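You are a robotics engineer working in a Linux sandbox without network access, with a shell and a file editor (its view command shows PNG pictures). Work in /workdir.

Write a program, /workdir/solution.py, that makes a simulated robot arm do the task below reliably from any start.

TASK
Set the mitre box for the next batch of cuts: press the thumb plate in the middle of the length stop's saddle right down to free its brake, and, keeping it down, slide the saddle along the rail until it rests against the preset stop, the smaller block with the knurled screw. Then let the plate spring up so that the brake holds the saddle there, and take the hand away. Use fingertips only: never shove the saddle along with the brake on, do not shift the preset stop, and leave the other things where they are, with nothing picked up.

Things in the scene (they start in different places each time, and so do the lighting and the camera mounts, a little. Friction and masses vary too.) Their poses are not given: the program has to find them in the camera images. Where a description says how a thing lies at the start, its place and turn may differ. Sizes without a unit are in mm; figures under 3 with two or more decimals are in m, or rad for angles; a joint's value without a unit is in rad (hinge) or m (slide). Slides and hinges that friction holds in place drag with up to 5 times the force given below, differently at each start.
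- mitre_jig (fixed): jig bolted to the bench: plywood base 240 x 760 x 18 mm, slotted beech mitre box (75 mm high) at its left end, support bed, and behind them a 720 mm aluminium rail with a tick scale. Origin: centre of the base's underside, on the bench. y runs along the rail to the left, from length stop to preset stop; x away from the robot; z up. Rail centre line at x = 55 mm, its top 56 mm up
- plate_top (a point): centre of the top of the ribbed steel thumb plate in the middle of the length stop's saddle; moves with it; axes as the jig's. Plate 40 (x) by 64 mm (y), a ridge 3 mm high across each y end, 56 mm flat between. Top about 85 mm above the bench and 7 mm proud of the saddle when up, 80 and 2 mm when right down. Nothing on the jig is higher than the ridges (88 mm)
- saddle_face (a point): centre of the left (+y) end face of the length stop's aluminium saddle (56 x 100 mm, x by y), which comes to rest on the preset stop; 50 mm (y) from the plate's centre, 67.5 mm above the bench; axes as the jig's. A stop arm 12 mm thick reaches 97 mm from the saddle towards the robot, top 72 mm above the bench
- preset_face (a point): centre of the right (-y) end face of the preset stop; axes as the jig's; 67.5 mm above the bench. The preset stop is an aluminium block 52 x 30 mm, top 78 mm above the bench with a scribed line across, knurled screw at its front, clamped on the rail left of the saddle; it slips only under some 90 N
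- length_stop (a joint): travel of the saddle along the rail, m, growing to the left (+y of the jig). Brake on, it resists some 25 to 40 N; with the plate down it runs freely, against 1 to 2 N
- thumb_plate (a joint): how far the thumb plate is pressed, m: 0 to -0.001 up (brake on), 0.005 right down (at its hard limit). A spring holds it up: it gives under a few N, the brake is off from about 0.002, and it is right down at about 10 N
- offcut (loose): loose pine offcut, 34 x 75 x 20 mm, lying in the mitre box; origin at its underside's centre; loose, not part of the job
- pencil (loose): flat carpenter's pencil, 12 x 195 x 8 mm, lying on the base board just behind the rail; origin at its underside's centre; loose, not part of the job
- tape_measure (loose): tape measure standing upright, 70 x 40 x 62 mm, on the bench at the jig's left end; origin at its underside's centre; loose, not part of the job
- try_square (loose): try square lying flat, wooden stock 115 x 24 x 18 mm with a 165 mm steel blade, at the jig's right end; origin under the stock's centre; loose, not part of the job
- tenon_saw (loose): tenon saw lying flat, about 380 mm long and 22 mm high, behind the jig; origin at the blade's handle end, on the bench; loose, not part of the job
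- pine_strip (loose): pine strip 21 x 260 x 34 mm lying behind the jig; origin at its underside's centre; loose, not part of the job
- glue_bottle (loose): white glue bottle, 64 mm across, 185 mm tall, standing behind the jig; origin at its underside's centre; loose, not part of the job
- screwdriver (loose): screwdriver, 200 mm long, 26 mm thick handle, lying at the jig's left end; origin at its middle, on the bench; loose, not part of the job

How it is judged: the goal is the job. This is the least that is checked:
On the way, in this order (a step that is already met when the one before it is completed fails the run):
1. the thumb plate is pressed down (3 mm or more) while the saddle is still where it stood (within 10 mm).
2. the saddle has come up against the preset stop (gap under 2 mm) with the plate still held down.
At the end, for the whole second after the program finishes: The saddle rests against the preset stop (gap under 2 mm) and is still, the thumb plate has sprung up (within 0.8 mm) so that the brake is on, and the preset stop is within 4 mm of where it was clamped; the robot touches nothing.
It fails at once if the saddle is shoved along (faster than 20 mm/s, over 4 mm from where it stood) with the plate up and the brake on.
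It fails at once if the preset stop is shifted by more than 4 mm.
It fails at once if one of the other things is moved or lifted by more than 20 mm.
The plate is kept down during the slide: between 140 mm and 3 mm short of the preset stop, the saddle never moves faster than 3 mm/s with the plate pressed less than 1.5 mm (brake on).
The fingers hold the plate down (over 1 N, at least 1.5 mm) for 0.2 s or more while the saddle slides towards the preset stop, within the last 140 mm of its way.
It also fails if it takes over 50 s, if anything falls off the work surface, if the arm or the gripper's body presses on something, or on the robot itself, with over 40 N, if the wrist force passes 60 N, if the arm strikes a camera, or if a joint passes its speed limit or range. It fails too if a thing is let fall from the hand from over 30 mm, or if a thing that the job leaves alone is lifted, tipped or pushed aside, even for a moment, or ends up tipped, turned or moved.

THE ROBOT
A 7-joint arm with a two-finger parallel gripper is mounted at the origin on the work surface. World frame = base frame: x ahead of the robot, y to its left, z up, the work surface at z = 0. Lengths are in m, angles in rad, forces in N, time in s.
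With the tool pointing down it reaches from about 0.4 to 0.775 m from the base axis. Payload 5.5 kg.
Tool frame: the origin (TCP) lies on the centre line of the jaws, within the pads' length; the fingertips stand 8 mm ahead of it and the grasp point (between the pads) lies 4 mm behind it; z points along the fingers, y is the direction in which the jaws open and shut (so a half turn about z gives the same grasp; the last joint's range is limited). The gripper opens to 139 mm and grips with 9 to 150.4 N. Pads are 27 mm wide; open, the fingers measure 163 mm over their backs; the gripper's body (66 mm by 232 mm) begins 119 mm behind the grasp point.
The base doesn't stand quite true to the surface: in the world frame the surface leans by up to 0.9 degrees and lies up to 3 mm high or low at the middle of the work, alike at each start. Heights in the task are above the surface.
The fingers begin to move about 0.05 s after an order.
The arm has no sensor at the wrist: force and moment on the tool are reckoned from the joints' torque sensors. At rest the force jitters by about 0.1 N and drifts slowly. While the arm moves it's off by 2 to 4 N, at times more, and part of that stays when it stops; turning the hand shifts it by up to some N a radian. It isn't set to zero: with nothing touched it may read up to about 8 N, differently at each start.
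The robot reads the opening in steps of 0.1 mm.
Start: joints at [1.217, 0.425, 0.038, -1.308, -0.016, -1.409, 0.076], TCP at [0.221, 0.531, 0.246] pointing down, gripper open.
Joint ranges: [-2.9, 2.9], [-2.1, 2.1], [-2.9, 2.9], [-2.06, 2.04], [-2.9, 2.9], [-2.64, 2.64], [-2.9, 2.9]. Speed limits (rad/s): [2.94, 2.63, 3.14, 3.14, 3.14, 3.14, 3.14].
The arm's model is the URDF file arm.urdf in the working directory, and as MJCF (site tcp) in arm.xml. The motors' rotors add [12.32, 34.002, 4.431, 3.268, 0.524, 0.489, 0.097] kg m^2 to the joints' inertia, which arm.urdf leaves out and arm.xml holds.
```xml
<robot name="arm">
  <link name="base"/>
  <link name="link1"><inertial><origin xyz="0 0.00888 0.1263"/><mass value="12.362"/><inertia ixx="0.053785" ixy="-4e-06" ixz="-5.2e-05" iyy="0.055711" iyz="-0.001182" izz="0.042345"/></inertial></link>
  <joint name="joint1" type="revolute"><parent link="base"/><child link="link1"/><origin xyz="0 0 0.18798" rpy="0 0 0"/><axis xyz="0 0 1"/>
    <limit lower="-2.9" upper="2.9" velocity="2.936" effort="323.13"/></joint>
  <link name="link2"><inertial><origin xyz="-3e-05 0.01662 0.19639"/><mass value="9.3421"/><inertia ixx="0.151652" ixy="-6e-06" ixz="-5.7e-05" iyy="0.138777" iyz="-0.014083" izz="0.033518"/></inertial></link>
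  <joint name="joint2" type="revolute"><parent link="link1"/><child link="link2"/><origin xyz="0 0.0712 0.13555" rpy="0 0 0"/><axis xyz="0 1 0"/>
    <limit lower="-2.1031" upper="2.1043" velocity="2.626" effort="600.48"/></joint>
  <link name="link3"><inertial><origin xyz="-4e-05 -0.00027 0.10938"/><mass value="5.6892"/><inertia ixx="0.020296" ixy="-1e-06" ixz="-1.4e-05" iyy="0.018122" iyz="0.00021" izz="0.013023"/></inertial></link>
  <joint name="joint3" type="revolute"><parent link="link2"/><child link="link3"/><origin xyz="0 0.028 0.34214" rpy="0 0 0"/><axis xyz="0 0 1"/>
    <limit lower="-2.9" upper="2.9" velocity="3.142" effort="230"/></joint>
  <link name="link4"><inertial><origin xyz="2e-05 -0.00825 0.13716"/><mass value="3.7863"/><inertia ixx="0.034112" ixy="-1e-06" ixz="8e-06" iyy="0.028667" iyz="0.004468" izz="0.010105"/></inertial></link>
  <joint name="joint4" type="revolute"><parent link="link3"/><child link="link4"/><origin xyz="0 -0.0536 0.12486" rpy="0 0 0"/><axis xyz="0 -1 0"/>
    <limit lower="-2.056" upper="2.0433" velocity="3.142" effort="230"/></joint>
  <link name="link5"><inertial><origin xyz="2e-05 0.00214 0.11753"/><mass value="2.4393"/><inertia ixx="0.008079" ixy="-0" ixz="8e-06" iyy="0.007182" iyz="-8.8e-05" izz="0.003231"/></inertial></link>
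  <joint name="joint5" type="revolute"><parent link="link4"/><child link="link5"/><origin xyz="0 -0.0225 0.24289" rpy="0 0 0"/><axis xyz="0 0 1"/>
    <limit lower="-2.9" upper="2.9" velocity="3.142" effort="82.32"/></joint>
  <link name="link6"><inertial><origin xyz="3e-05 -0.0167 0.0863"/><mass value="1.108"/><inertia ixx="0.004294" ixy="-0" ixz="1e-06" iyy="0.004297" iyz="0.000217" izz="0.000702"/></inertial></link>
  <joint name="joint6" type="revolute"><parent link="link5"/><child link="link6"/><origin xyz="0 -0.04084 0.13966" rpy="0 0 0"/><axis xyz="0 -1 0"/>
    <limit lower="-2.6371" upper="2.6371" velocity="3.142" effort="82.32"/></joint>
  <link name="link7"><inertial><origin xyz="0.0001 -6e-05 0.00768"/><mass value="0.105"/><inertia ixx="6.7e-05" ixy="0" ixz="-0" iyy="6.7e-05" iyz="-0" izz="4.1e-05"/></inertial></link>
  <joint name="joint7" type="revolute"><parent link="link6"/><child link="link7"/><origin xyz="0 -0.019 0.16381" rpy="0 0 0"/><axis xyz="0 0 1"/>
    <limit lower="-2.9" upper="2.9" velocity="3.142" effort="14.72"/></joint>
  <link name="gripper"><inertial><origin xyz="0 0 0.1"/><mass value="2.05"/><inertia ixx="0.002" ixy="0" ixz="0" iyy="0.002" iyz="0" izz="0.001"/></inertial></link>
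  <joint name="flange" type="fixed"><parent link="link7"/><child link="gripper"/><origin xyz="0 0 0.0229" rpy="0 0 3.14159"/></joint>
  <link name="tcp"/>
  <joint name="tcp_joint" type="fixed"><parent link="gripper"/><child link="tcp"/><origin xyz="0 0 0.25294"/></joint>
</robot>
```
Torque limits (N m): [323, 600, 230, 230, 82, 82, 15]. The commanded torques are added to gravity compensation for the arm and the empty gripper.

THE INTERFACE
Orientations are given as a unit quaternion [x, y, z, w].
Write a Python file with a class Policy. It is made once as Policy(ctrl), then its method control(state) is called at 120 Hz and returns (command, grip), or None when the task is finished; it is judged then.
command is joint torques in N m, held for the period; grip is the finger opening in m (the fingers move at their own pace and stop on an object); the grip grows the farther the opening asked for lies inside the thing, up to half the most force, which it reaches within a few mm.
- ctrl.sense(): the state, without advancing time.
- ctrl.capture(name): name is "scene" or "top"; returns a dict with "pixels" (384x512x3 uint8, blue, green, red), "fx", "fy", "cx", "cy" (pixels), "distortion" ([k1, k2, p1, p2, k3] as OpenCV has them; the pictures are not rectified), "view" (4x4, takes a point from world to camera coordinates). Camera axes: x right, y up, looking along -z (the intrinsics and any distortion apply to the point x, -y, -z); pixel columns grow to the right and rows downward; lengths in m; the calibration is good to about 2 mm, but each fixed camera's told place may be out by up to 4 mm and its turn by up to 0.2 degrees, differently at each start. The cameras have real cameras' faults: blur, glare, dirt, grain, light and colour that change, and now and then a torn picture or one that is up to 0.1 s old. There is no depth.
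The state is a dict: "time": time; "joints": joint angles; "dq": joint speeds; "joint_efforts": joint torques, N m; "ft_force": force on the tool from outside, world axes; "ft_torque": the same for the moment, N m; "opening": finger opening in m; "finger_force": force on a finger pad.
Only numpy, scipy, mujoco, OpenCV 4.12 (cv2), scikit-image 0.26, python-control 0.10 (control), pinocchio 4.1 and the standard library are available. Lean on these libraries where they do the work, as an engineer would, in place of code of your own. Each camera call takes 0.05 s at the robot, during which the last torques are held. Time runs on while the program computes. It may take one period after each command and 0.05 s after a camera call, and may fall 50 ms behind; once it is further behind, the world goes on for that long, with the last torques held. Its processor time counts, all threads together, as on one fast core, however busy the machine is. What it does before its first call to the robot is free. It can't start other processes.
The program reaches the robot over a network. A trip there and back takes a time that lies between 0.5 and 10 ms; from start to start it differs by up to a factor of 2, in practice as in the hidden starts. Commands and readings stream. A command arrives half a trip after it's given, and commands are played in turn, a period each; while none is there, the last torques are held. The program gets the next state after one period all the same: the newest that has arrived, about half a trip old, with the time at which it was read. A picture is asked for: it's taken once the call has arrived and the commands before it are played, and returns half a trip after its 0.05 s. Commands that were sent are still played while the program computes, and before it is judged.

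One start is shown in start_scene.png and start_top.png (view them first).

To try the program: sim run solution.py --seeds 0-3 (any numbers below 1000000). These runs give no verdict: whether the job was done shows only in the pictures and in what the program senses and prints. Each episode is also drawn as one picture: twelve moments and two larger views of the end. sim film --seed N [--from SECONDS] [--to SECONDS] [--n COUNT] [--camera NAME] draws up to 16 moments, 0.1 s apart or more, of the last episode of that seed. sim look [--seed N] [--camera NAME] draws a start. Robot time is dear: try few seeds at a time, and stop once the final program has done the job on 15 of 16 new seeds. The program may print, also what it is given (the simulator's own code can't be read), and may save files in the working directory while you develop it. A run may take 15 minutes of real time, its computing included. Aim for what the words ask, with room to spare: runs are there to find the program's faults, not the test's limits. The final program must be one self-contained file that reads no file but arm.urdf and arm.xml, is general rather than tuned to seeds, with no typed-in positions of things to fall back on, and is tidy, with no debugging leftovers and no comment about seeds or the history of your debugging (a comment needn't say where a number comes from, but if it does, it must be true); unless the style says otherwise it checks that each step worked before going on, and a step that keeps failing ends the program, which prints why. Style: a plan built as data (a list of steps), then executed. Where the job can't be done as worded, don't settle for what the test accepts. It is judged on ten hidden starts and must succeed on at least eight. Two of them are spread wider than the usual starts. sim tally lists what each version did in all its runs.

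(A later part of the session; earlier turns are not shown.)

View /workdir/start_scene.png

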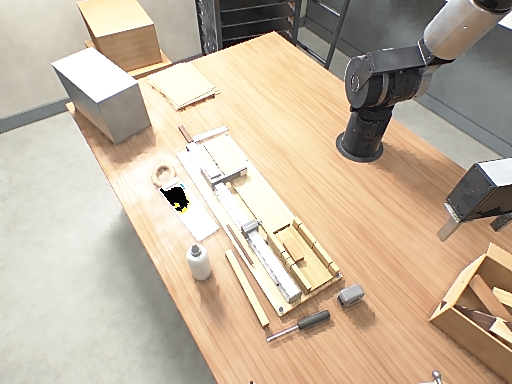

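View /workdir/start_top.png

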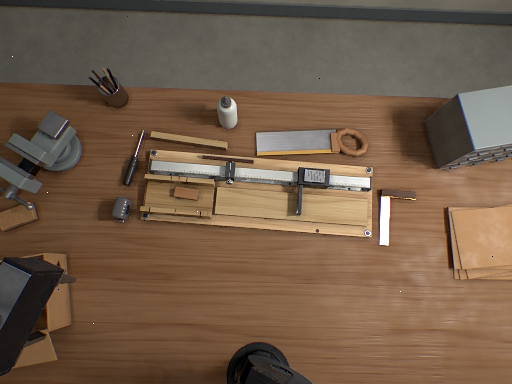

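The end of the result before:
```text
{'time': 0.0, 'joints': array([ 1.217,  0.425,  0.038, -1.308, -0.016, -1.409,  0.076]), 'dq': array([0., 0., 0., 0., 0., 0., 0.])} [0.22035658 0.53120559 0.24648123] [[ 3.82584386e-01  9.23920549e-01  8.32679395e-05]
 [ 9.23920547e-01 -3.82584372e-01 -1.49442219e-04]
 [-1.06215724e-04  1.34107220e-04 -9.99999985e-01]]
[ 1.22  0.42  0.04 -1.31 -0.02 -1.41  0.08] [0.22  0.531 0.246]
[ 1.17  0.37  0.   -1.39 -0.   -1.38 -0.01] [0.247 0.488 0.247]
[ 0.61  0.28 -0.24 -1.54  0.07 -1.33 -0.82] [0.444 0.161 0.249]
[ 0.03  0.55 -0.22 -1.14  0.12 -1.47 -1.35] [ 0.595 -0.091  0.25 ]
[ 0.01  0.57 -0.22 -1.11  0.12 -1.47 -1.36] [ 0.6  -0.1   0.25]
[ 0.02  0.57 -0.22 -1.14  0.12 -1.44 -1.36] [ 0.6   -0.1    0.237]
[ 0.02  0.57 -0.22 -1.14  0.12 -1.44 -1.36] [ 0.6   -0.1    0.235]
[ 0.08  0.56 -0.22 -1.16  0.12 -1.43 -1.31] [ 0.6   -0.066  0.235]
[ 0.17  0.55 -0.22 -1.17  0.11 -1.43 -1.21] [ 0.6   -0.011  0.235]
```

```bash
cd /workdir; sim run dev/probe.py --seeds 0-1; ls dev/data; python3 -c "import matplotlib; print(matplotlib.__version__)"
```

```text
seed 0: ran (9.43 s)
  peaks (forces smoothed over 0.04 s; joint_speed as a share of its limit): {'wrist_N': 1.5, 'joint_speed': 0.41}
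  printed:
    {'time': 0.325, 'joints': array([ 1.21658784,  0.42537325,  0.03769024, -1.30895795, -0.01554607,
           -1.4088171 ,  0.07639409]), 'dq': array([-1.66006636e-04,  7.58134118e-04,  1.23436270e-04,  7.15711572e-05,
           -5.24775047e-05,  2.91848972e-04,  5.03139024e-04]), 'joint_efforts': array([  0.36734786, -63.39927929,  -2.80361316,  26.08730462,
            -1.3963725 ,  -0.96029015,  -0.16986272]), 'ft_force': array([ 2.31672815,  2.46689704, -3.97205401]), 'ft_torque': array([ 0.29294633, -0.54232563, -0.15380039]), 'finger_force': 0.0, 'opening': 0.138705} [0.22039535 0.53067594 0.24589411] [[ 3.83643366e-01  9.23481138e-01 -5.96244042e-04]
     [ 9.23480442e-01 -3.83643812e-01 -1.13959093e-03]
     [-1.28113607e-03 -1.13423212e-04 -9.99999173e-01]]
seed 1: ran (9.43 s)
  peaks (forces smoothed over 0.04 s; joint_speed as a share of its limit): {'wrist_N': 1.49, 'joint_speed': 0.41}
  printed:
    {'time': 0.325, 'joints': array([ 1.21661399,  0.42539759,  0.0376675 , -1.30899713, -0.0155358 ,
           -1.40882086,  0.07639838]), 'dq': array([-1.14648044e-04, -1.84686436e-05,  3.81499732e-04, -5.64007844e-04,
           -6.36128924e-04,  2.66658245e-04,  2.77640314e-04]), 'joint_efforts': array([  0.47415681, -61.15500905,  -2.10811122,  27.21520536,
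            -1.81043421,   0.93462357,  -0.20253894]), 'ft_force': array([-0.17436323, -3.75913282, -1.04138023]), 'ft_torque': array([-0.1745758 ,  0.05699408, -0.18760024]), 'finger_force': 0.0, 'opening': 0.138705} [0.22038061 0.53065435 0.24586591] [[ 3.83643260e-01  9.23481167e-01 -6.19000979e-04]
     [ 9.23480389e-01 -3.83643744e-01 -1.20327806e-03]
     [-1.34868048e-03 -1.10005748e-04 -9.99999084e-01]]
seed 0 drawn, picture: /workdir/pics/film_4_0.png
seed 1 drawn, picture: /workdir/pics/film_4_1.png
2 run
probe_0.pkl
probe_1.pkl
3.11.2
```

```bash
cd /workdir; cat > dev/pl.py <<'E'
import pickle,numpy as np,matplotlib.pyplot as plt,mujoco
np.set_printoptions(precision=4,suppress=True)
m=mujoco.MjModel.from_xml_path('arm.xml');d=mujoco.MjData(m)
f,ax=plt.subplots(6,2,figsize=(18,16))
for k in range(2):
    caps,log=pickle.load(open(f'dev/data/probe_{k}.pkl','rb'))
    for n,c in caps[:2]:
        print(n,{a:b for a,b in c.items() if a not in('pixels','view')},np.linalg.inv(c['view']))
    L={a:np.array([l[a] for l in log]) for a in log[0]}; t=L['time']
    print(np.unique(np.diff(t).round(4),return_counts=True))
    g=[]
    for q in L['joints']:
        d.qpos[:]=q; mujoco.mj_forward(m,d); g.append(d.qfrc_bias.copy())
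    for a,y in zip(ax[:,k],[(L['p']-L['pd'])*1e3,L['ft_force'],L['tau'],L['joint_efforts']-g,L['dq'],L['opening']]): a.plot(t,y);a.grid()
    ax[2,k].set_ylim(-25,25);ax[4,k].set_ylim(-.1,.1)
plt.tight_layout();plt.savefig('/tmp/a.png',dpi=90)
E
python3 dev/pl.py
```

View /tmp/a.png

View /workdir/pics/film_4_0.png

```text
top {'fx': 368.6293333333333, 'fy': 368.6293333333333, 'cx': 255.5, 'cy': 191.5, 'distortion': array([-0.,  0.,  0.,  0.,  0.])} [[-0.0233  0.9777 -0.2085  0.3288]
 [-0.9997 -0.0216  0.0104  0.0446]
 [ 0.0056  0.2087  0.978   1.2052]
 [ 0.      0.      0.      1.    ]]
scene {'fx': 330.72, 'fy': 330.72, 'cx': 251.74, 'cy': 197.9, 'distortion': array([0.05, 0.  , 0.  , 0.  , 0.  ])} [[-0.8309 -0.4558  0.3192  0.9258]
 [ 0.5564 -0.6896  0.4636  0.5879]
 [ 0.0088  0.5628  0.8266  1.0329]
 [ 0.      0.      0.      1.    ]]
(array([0.0083, 0.0084]), array([624, 312]))
top {'fx': 368.6293333333333, 'fy': 368.6293333333333, 'cx': 255.5, 'cy': 191.5, 'distortion': array([-0.,  0.,  0.,  0.,  0.])} [[-0.0393  0.9756 -0.216   0.3139]
 [-0.9992 -0.0385  0.0079  0.0546]
 [-0.0006  0.2161  0.9764  1.2279]
 [ 0.      0.      0.      1.    ]]
scene {'fx': 330.72, 'fy': 330.72, 'cx': 251.74, 'cy': 197.9, 'distortion': array([0.05, 0.  , 0.  , 0.  , 0.  ])} [[-0.8126 -0.4797  0.331   0.9274]
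 [ 0.5828 -0.6751  0.4523  0.5656]
 [ 0.0065  0.5605  0.8281  0.9966]
 [ 0.      0.      0.      1.    ]]
(array([0.0083, 0.0084]), array([624, 312]))
```

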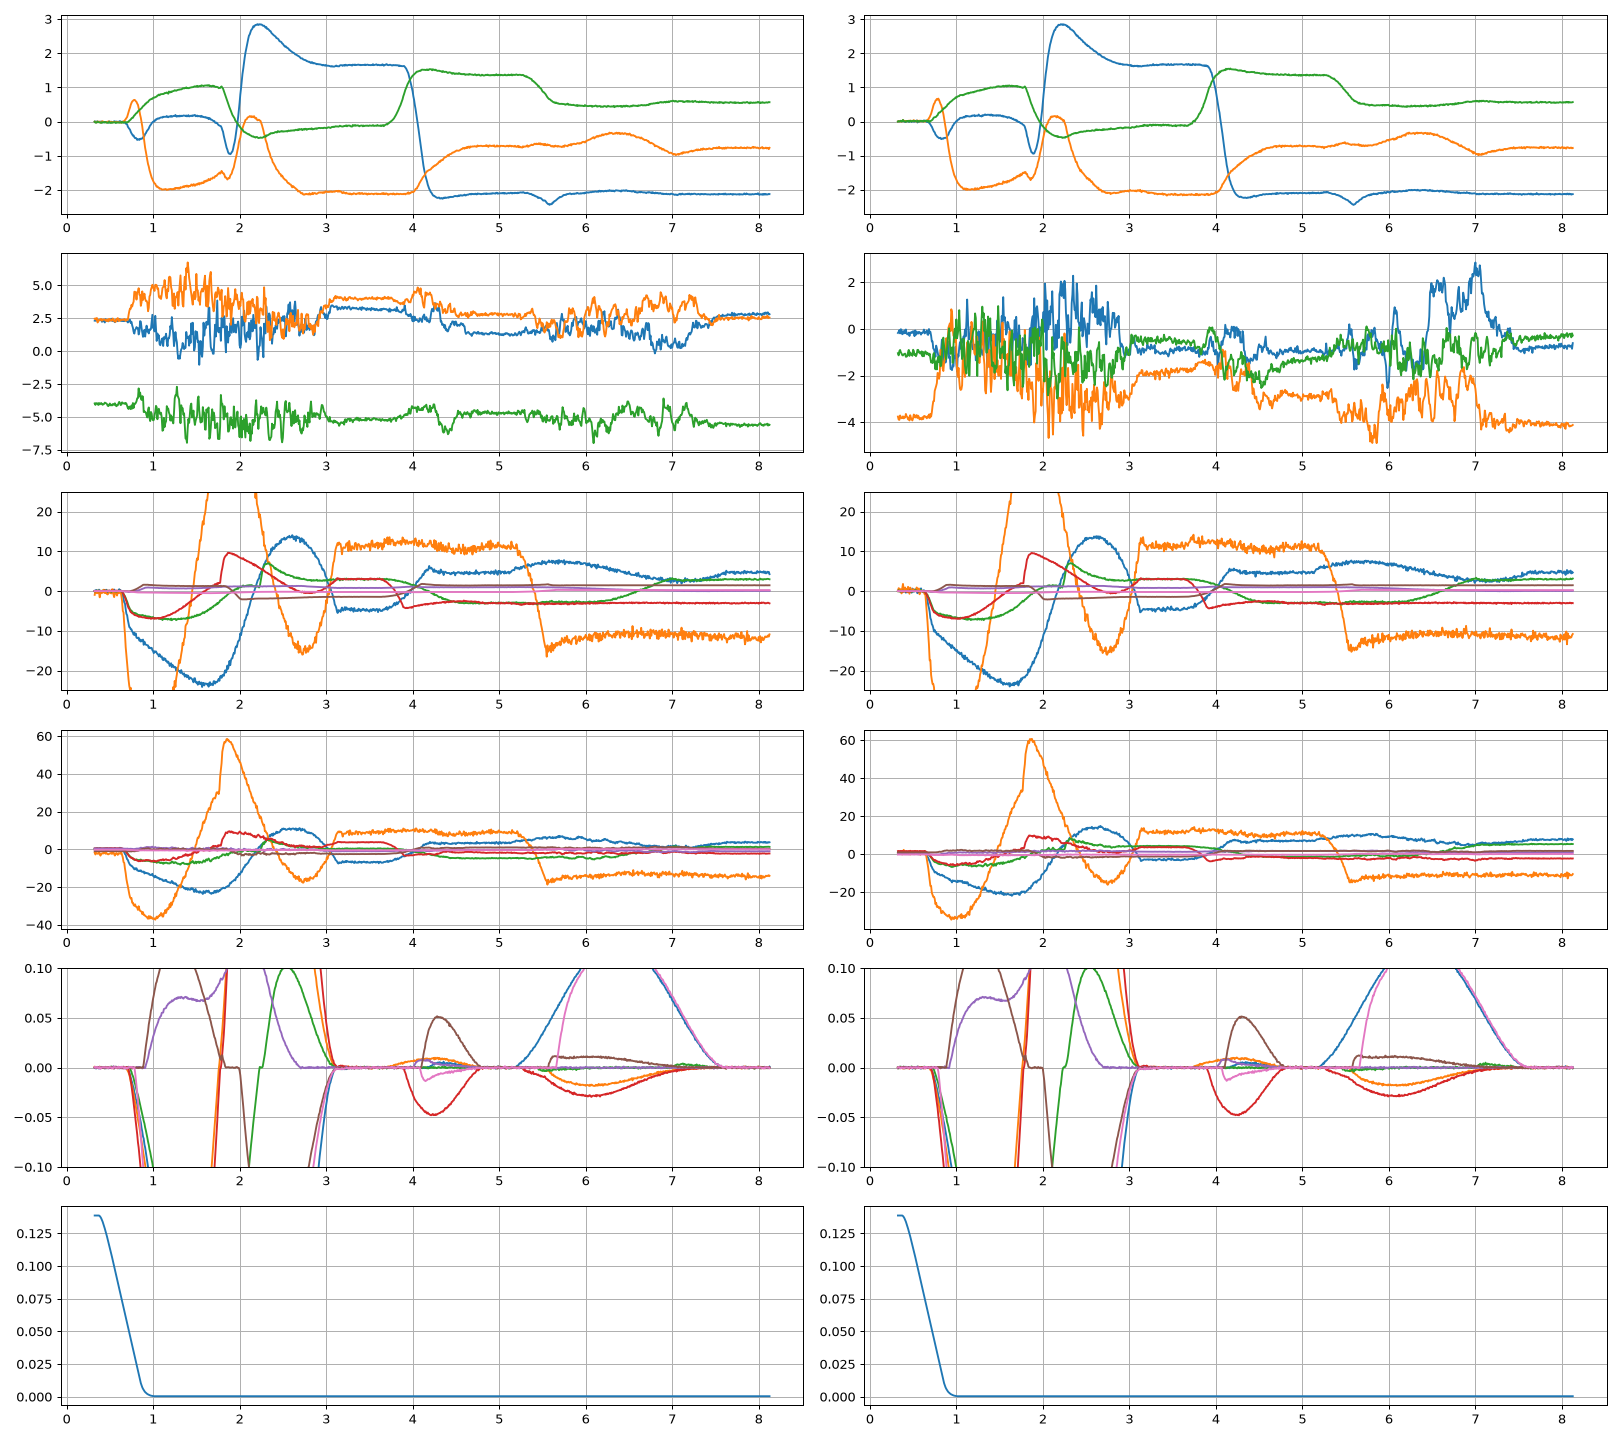

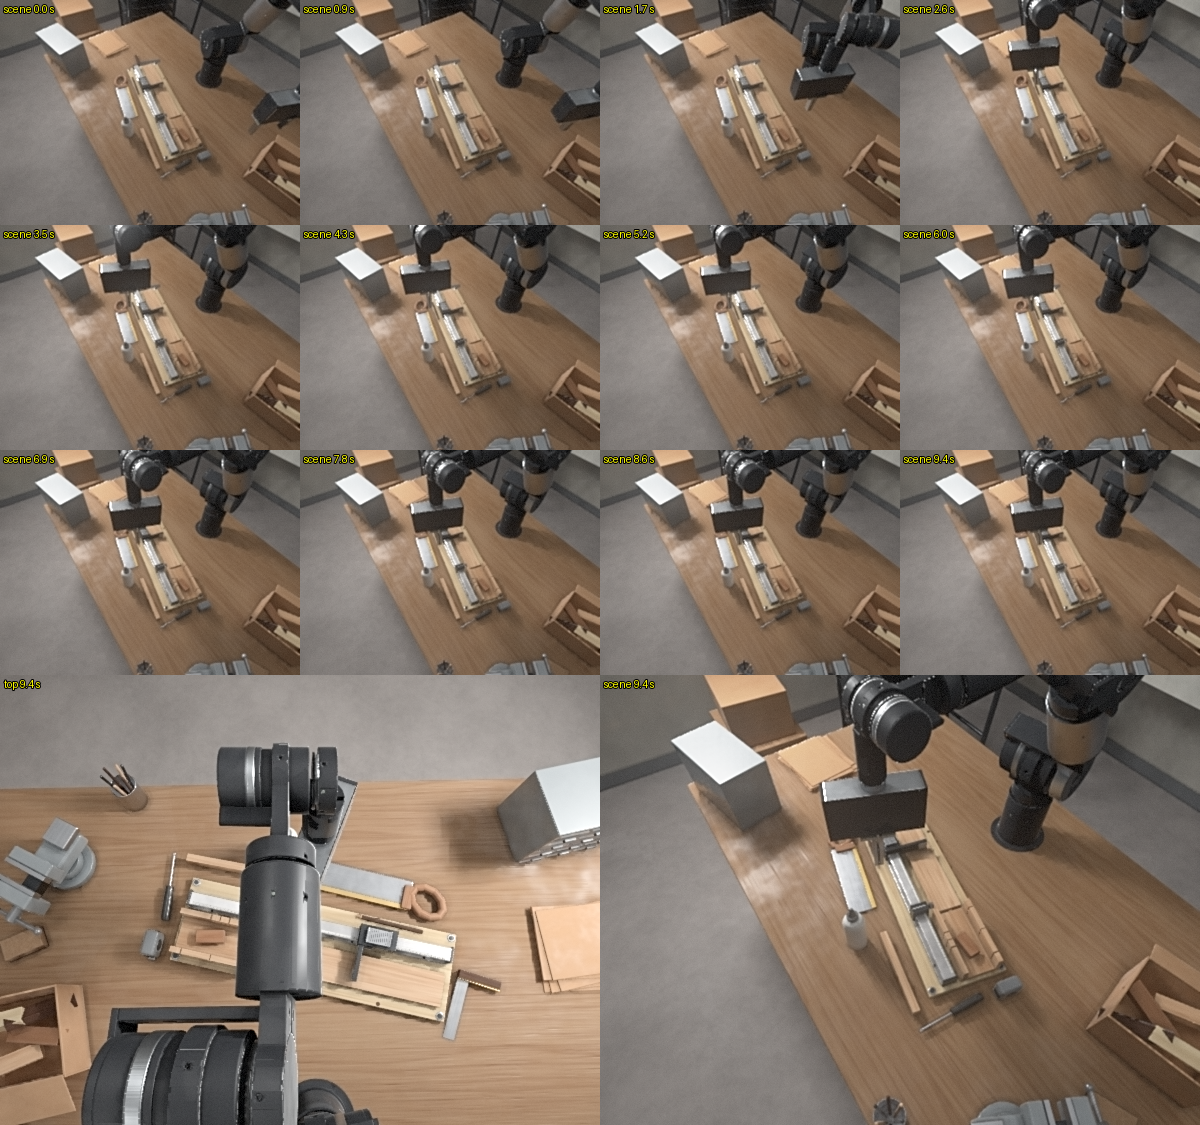

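```bash
cd /workdir; mkdir -p dev/caps; cat > dev/cap.py <<'E'
import numpy as np, pickle, os
class Policy:
    def __init__(s,ctrl):
        caps=[(n,ctrl.capture(n)) for i in range(5) for n in ('top','scene')]
        import time
        pickle.dump(caps,open(f'dev/caps/c_{time.time_ns()}.pkl','wb'))
    def control(s,st): return None
E
sim run dev/cap.py --seeds 2-11 | grep -v drawn | head -8
python3 - <<'E'
import pickle,numpy as np,mujoco,glob,os
for i,f in enumerate(sorted(glob.glob('dev/caps/c_*'))): os.rename(f,f'dev/caps/s{i+2:02d}.pkl')
for k in range(2): pickle.dump(pickle.load(open(f'dev/data/probe_{k}.pkl','rb'))[0],open(f'dev/caps/s{k:02d}.pkl','wb'))
from scipy.signal import savgol_filter
m=mujoco.MjModel.from_xml_path('arm.xml');m.opt.gravity[:]=0;d=mujoco.MjData(m)
for k in range(2):
    log=pickle.load(open(f'dev/data/probe_{k}.pkl','rb'))[1]
    L={a:np.array([l[a] for l in log]) for a in log[0]}
    acc=savgol_filter(L['dq'],15,2,deriv=1,delta=1/120,axis=0); T=[]
    for q,v,a in zip(L['joints'],L['dq'],acc):
        d.qpos[:]=q;d.qvel[:]=v;d.qacc[:]=a;mujoco.mj_inverse(m,d);T.append(d.qfrc_inverse.copy())
    r=np.roll(L['tau'],1,0)-T
    for j in range(7):
        v=L['dq'][:,j];ok=abs(v)>.004
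        A=np.c_[np.sign(v),v,np.ones(len(v))][ok]; x=np.linalg.lstsq(A,r[ok,j],rcond=None)[0]; print(j,x.round(2),(A@x-r[ok,j]).std().round(2))
print(L['joints'][-100:].std(0),L['dq'][-50:].std(0))
E
ls dev/caps
```

```text
seed 2: ran (1.84 s)
  peaks (forces smoothed over 0.04 s; joint_speed as a share of its limit): {'wrist_N': 0.09, 'joint_speed': 0.0}
seed 3: ran (1.83 s)
  peaks (forces smoothed over 0.04 s; joint_speed as a share of its limit): {'wrist_N': 0.09, 'joint_speed': 0.0}
seed 4: ran (1.83 s)
  peaks (forces smoothed over 0.04 s; joint_speed as a share of its limit): {'wrist_N': 0.09, 'joint_speed': 0.0}
seed 5: ran (1.84 s)
  peaks (forces smoothed over 0.04 s; joint_speed as a share of its limit): {'wrist_N': 0.09, 'joint_speed': 0.0}
0 [4.59 4.53 0.06] 0.28
1 [11.11 11.44 -0.1 ] 1.2
2 [2.91 2.22 0.05] 0.15
3 [ 2.97  2.67 -0.04] 0.19
4 [0.49 0.51 0.49] 0.02
5 [ 1.46  0.61 -0.  ] 0.03
6 [0.24 0.15 0.  ] 0.0
0 [4.6  4.52 0.06] 0.27
1 [11.09 11.51 -0.11] 1.2
2 [2.91 2.18 0.05] 0.15
3 [ 2.97  2.67 -0.04] 0.19
4 [0.48 0.52 0.48] 0.02
5 [ 1.46  0.6  -0.  ] 0.02
6 [0.24 0.15 0.  ] 0.0
[6.67571809e-04 1.86193716e-05 5.14678389e-05 2.10872399e-05
 1.21112671e-05 1.19888931e-05 7.54484244e-04] [0.00046536 0.00046132 0.00038835 0.0004668  0.00045831 0.00048543
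 0.0003384 ]
s00.pkl
s01.pkl
s02.pkl
s03.pkl
s04.pkl
s05.pkl
s06.pkl
s07.pkl
s08.pkl
s09.pkl
s10.pkl
s11.pkl
```

```bash
cd /workdir; cat > dev/rect.py <<'E'
import pickle,numpy as np,cv2
def proj(c,P):
    X=(P@c['view'][:3,:3].T+c['view'][:3,3])*[1,-1,-1]
    x=X[...,:2]/X[...,2:]; r=(x**2).sum(-1,keepdims=True); k=c['distortion']
    return (x*(1+k[0]*r+k[1]*r*r)*[c['fx'],c['fy']]+[c['cx'],c['cy']]).astype(np.float32)
if __name__=='__main__':
  rows=[]
  for s in range(12):
    caps=pickle.load(open(f'dev/caps/s{s:02d}.pkl','rb')); r=[]
    for n in('top','scene'):
        C=[c for a,c in caps if a==n]; im=np.median([c['pixels'] for c in C],0).astype(np.uint8)
        X,Y=np.meshgrid(np.arange(.8,.38,-.0012),np.arange(.5,-.5,-.0012),indexing='ij')
        r.append(cv2.remap(im,proj(C[0],np.stack([X,Y,0*X+.075],-1)),None,cv2.INTER_CUBIC))
    rows.append(np.hstack(r))
  for k in range(3): cv2.imwrite(f'/tmp/r{k}.png',np.vstack(rows[4*k:4*k+4]))
E
python3 dev/rect.py
```

View /tmp/r0.png

View /tmp/r1.png

View /tmp/r2.png

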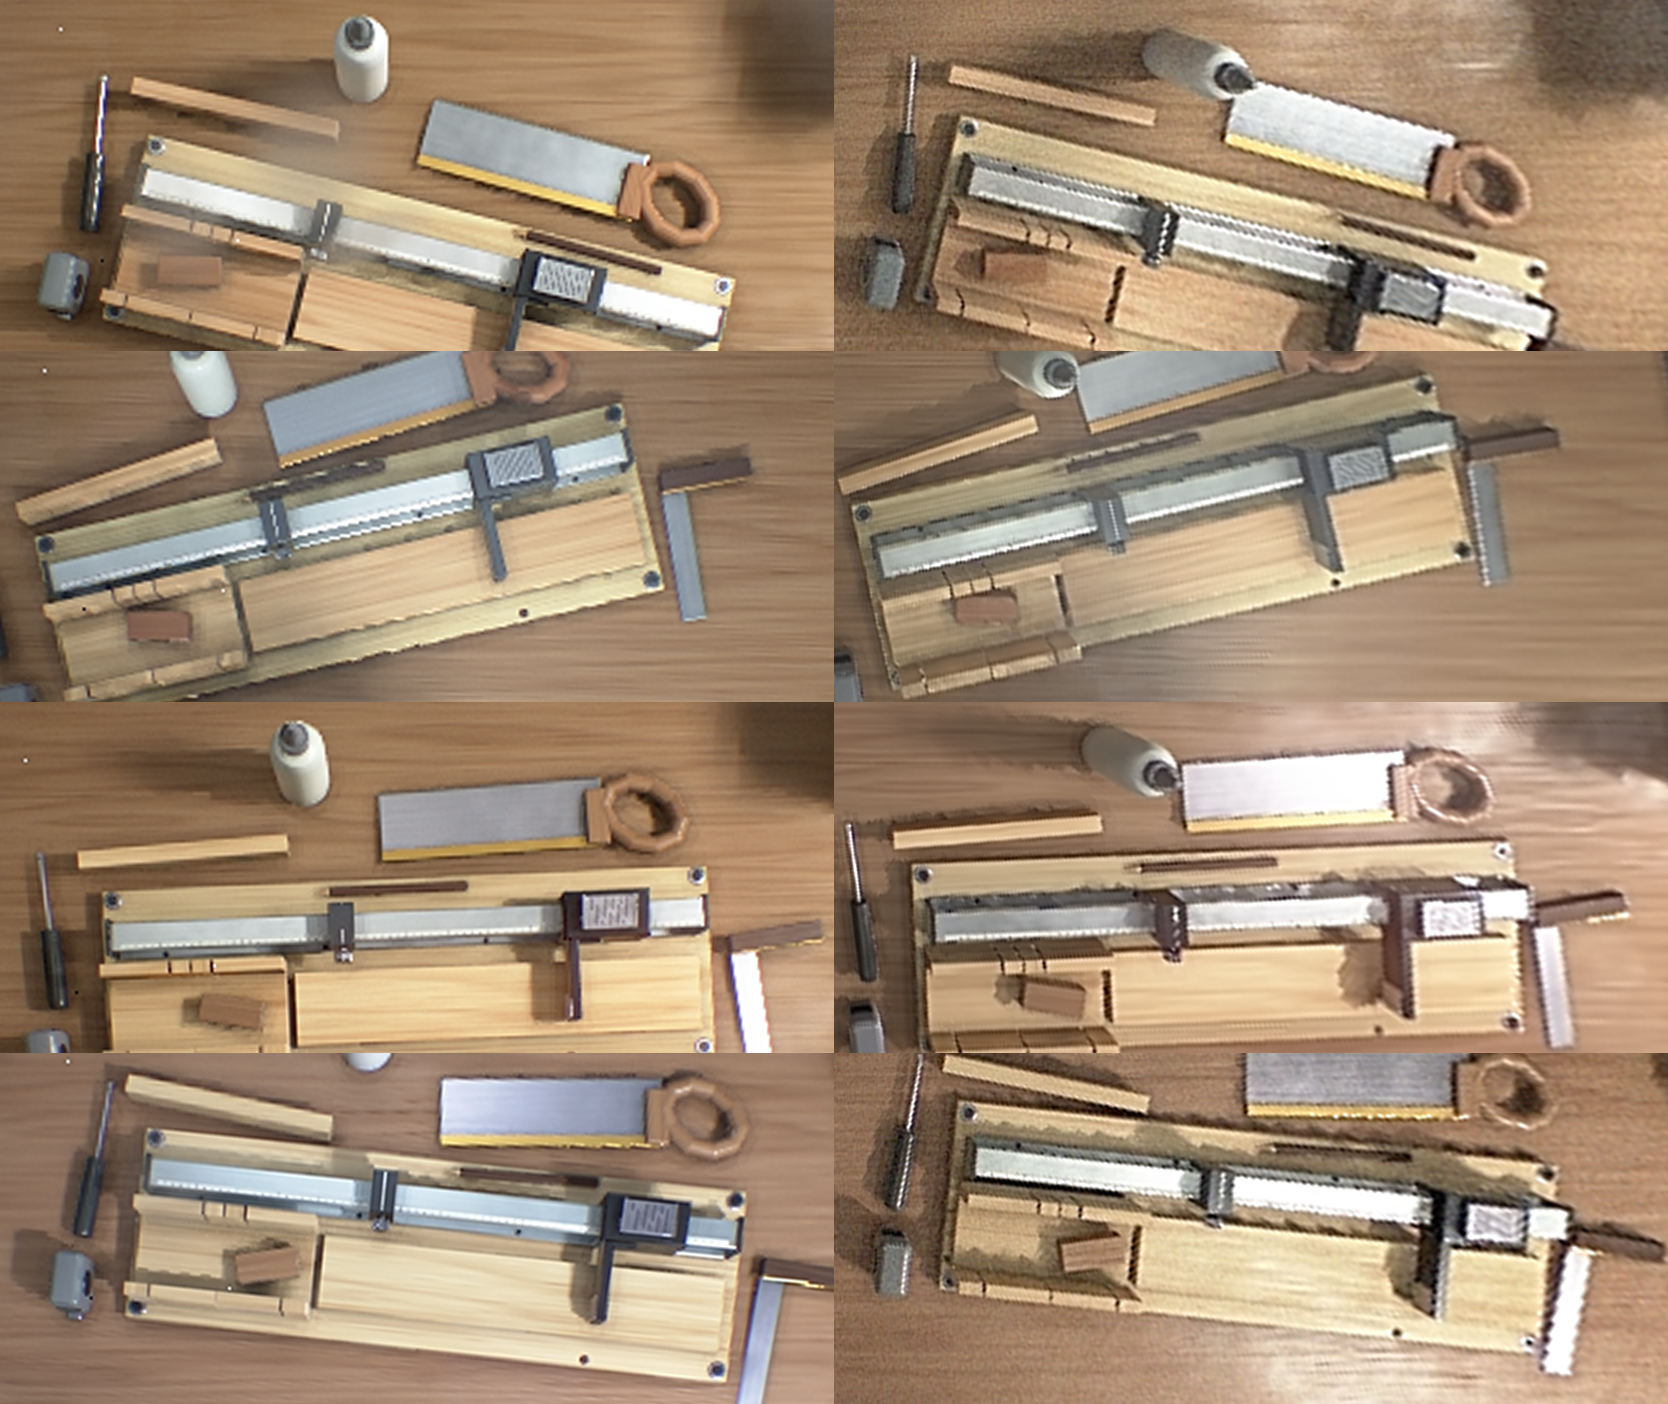

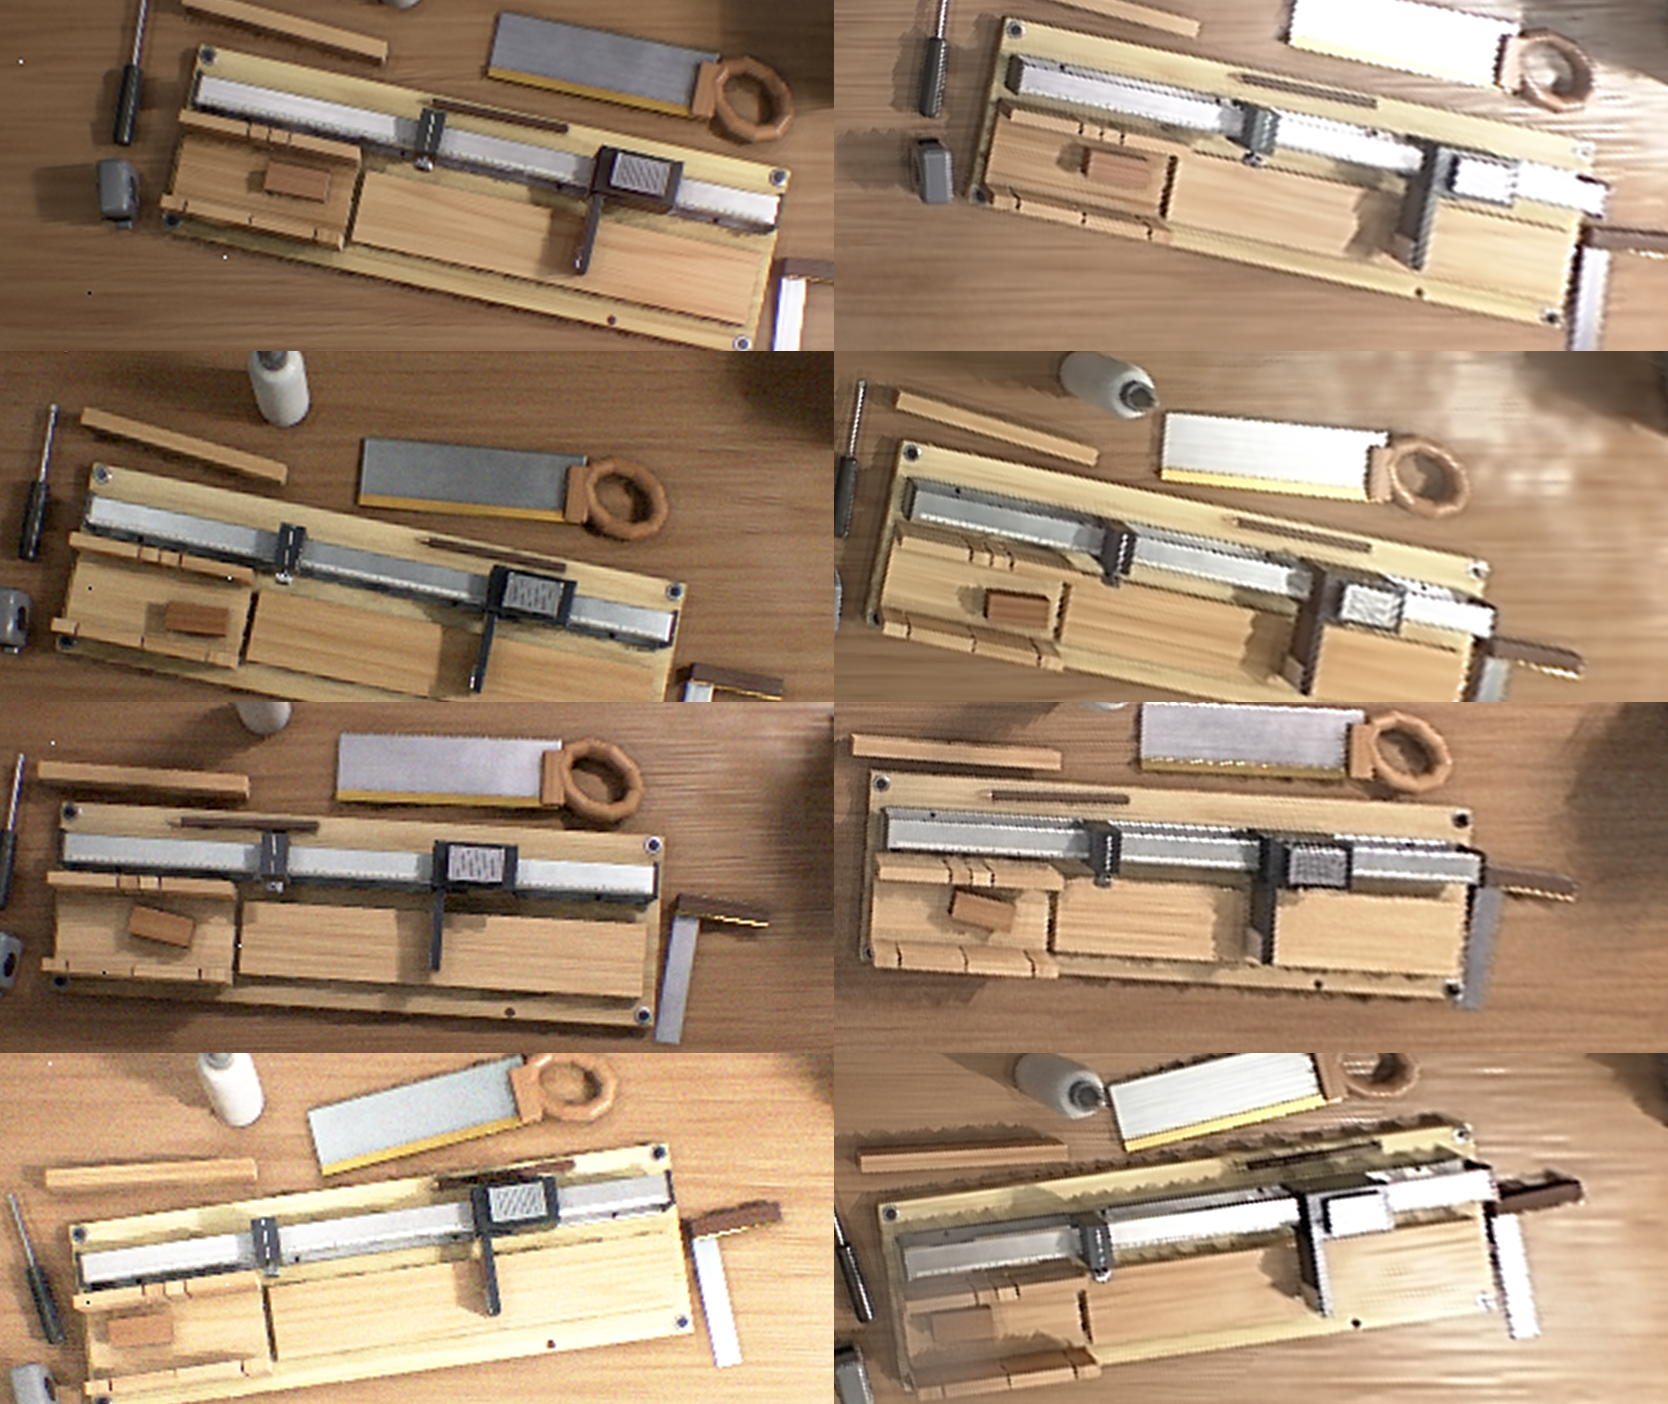

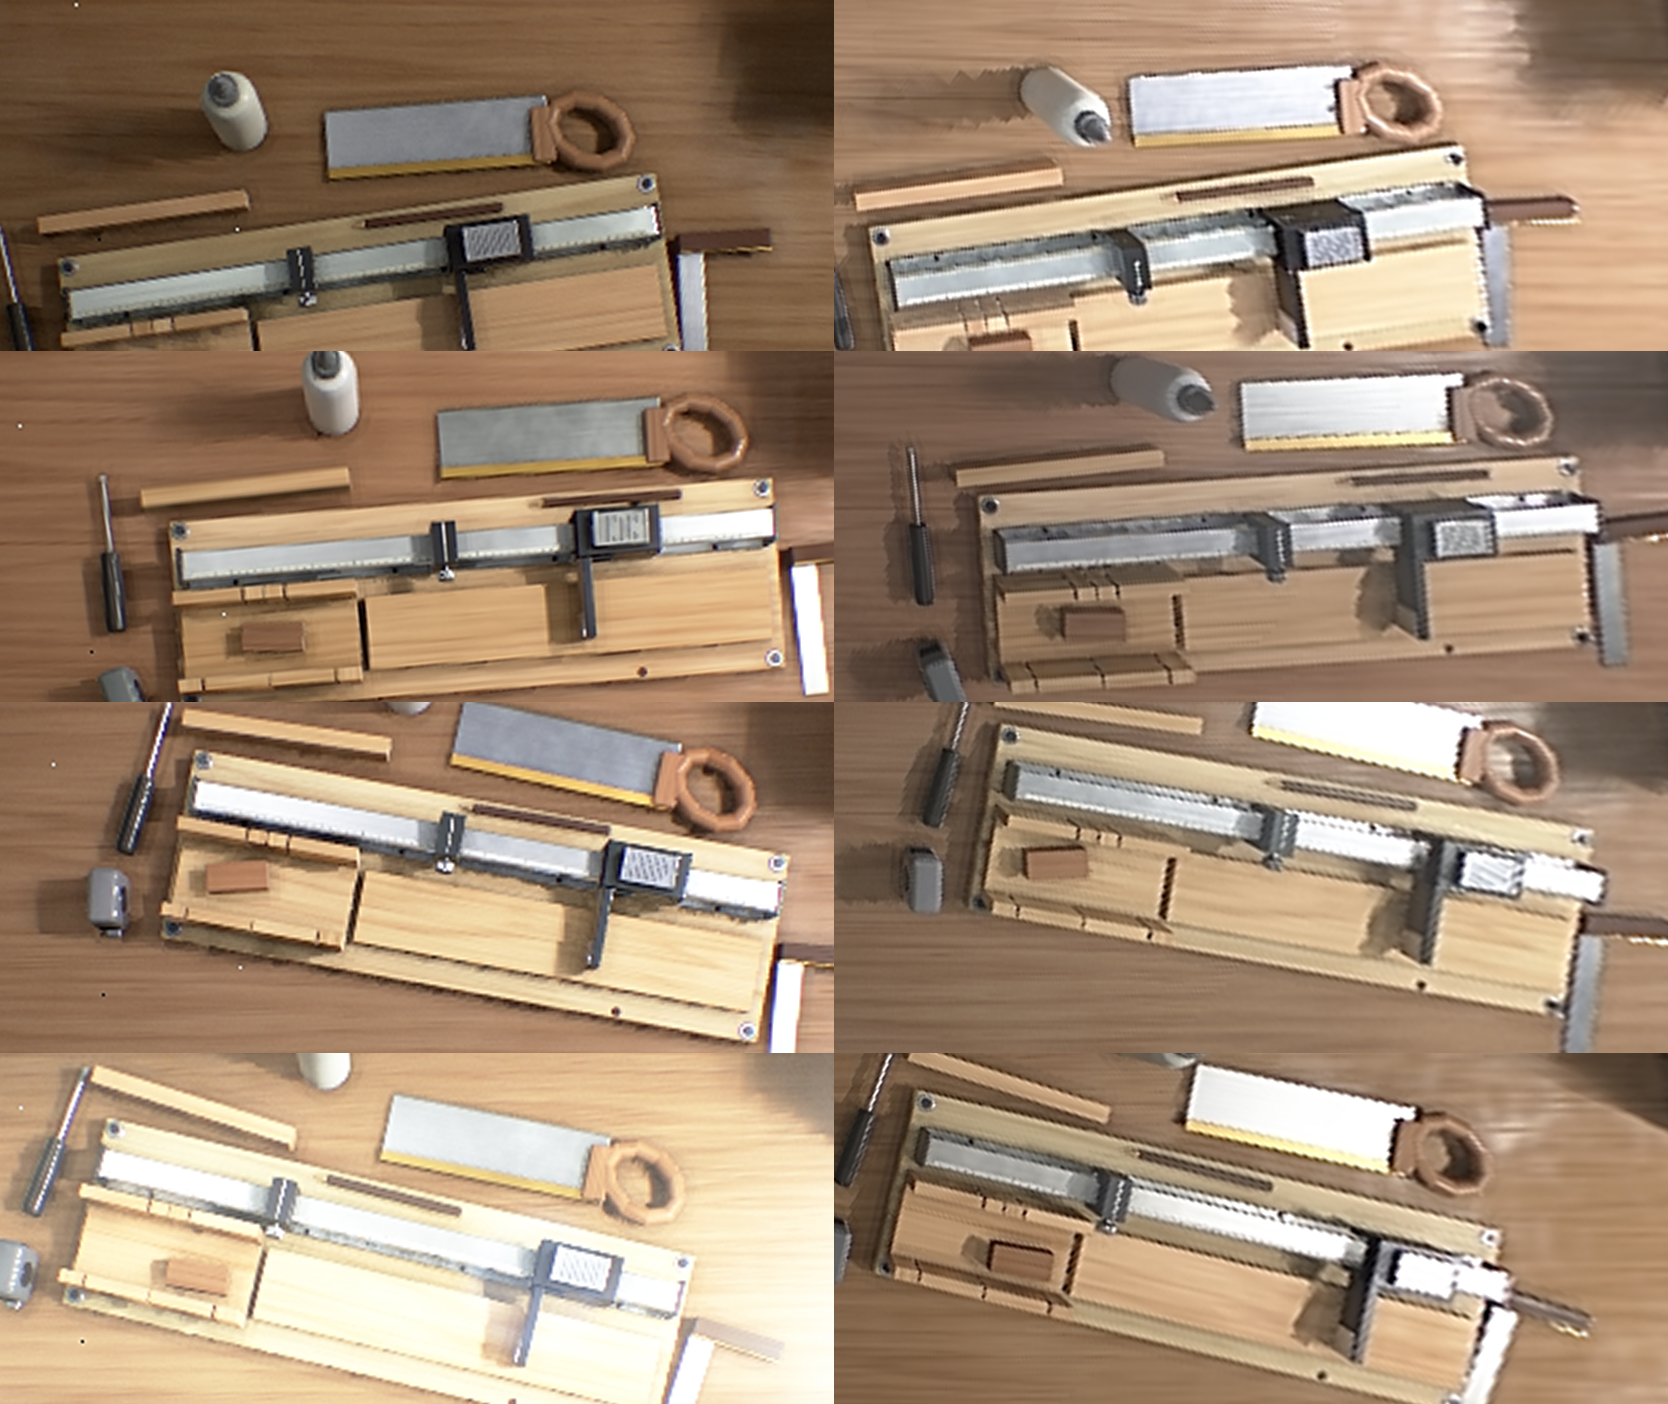

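```bash
cd /workdir; cat > dev/avg.py <<'E'
import pickle,numpy as np,cv2,sys
sys.path.insert(0,'dev')
from rect import proj
import matplotlib.pyplot as plt
from scipy.optimize import minimize
bolts={1:[(45,543),(614,412),(651,579)],2:[(112,901),(696,875),(704,1046)],3:[(154,1137),(736,1199),(717,1368)],4:[(207,56),(778,177),(742,343)],6:[(71,811),(653,845),(643,1015)],7:[(78,1234),(659,1152),(682,1322)]}
f,ax=plt.subplots(4,1,figsize=(18,20))
for a,(s,z) in zip(ax,[(6,.056),(2,.056),(6,.078),(2,.078)]):
    caps=pickle.load(open(f'dev/caps/s{s:02d}.pkl','rb'));C=[c for n,c in caps if n=='top'];im=np.median([c['pixels'] for c in C],0).astype(np.uint8)
    e=np.linalg.inv(C[0]['view'])[:3,3]
    P=np.array([[.8-(v%351)*.0012,.5-u*.0012,.075] for u,v in bolts[s]]); P=e+(P-e)*(e[2]-.02)/(e[2]-.075)
    c=(P[0]+P[2])/2; y=P[0]-P[1]; print(np.linalg.norm(y)); y/=np.linalg.norm(y); x=np.array([y[1],-y[0],0])
    X,Y=np.meshgrid(np.arange(.13,-.13,-.0005),np.arange(.4,-.4,-.0005),indexing='ij')
    W=c+X[...,None]*x+Y[...,None]*y; W[...,2]=z
    a.imshow(cv2.remap(im,proj(C[0],W),None,cv2.INTER_CUBIC)[...,::-1],extent=(400,-400,-130,130)); a.set_xticks(range(-400,401,20));a.set_yticks(range(-120,121,20)); a.grid(alpha=.25)
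plt.tight_layout();plt.savefig('/tmp/a.png',dpi=100)
E
python3 dev/avg.py
```

View /tmp/a.png

```text
0.7331937314434437
0.7348367672851916
0.7331937314434437
0.7348367672851916
```

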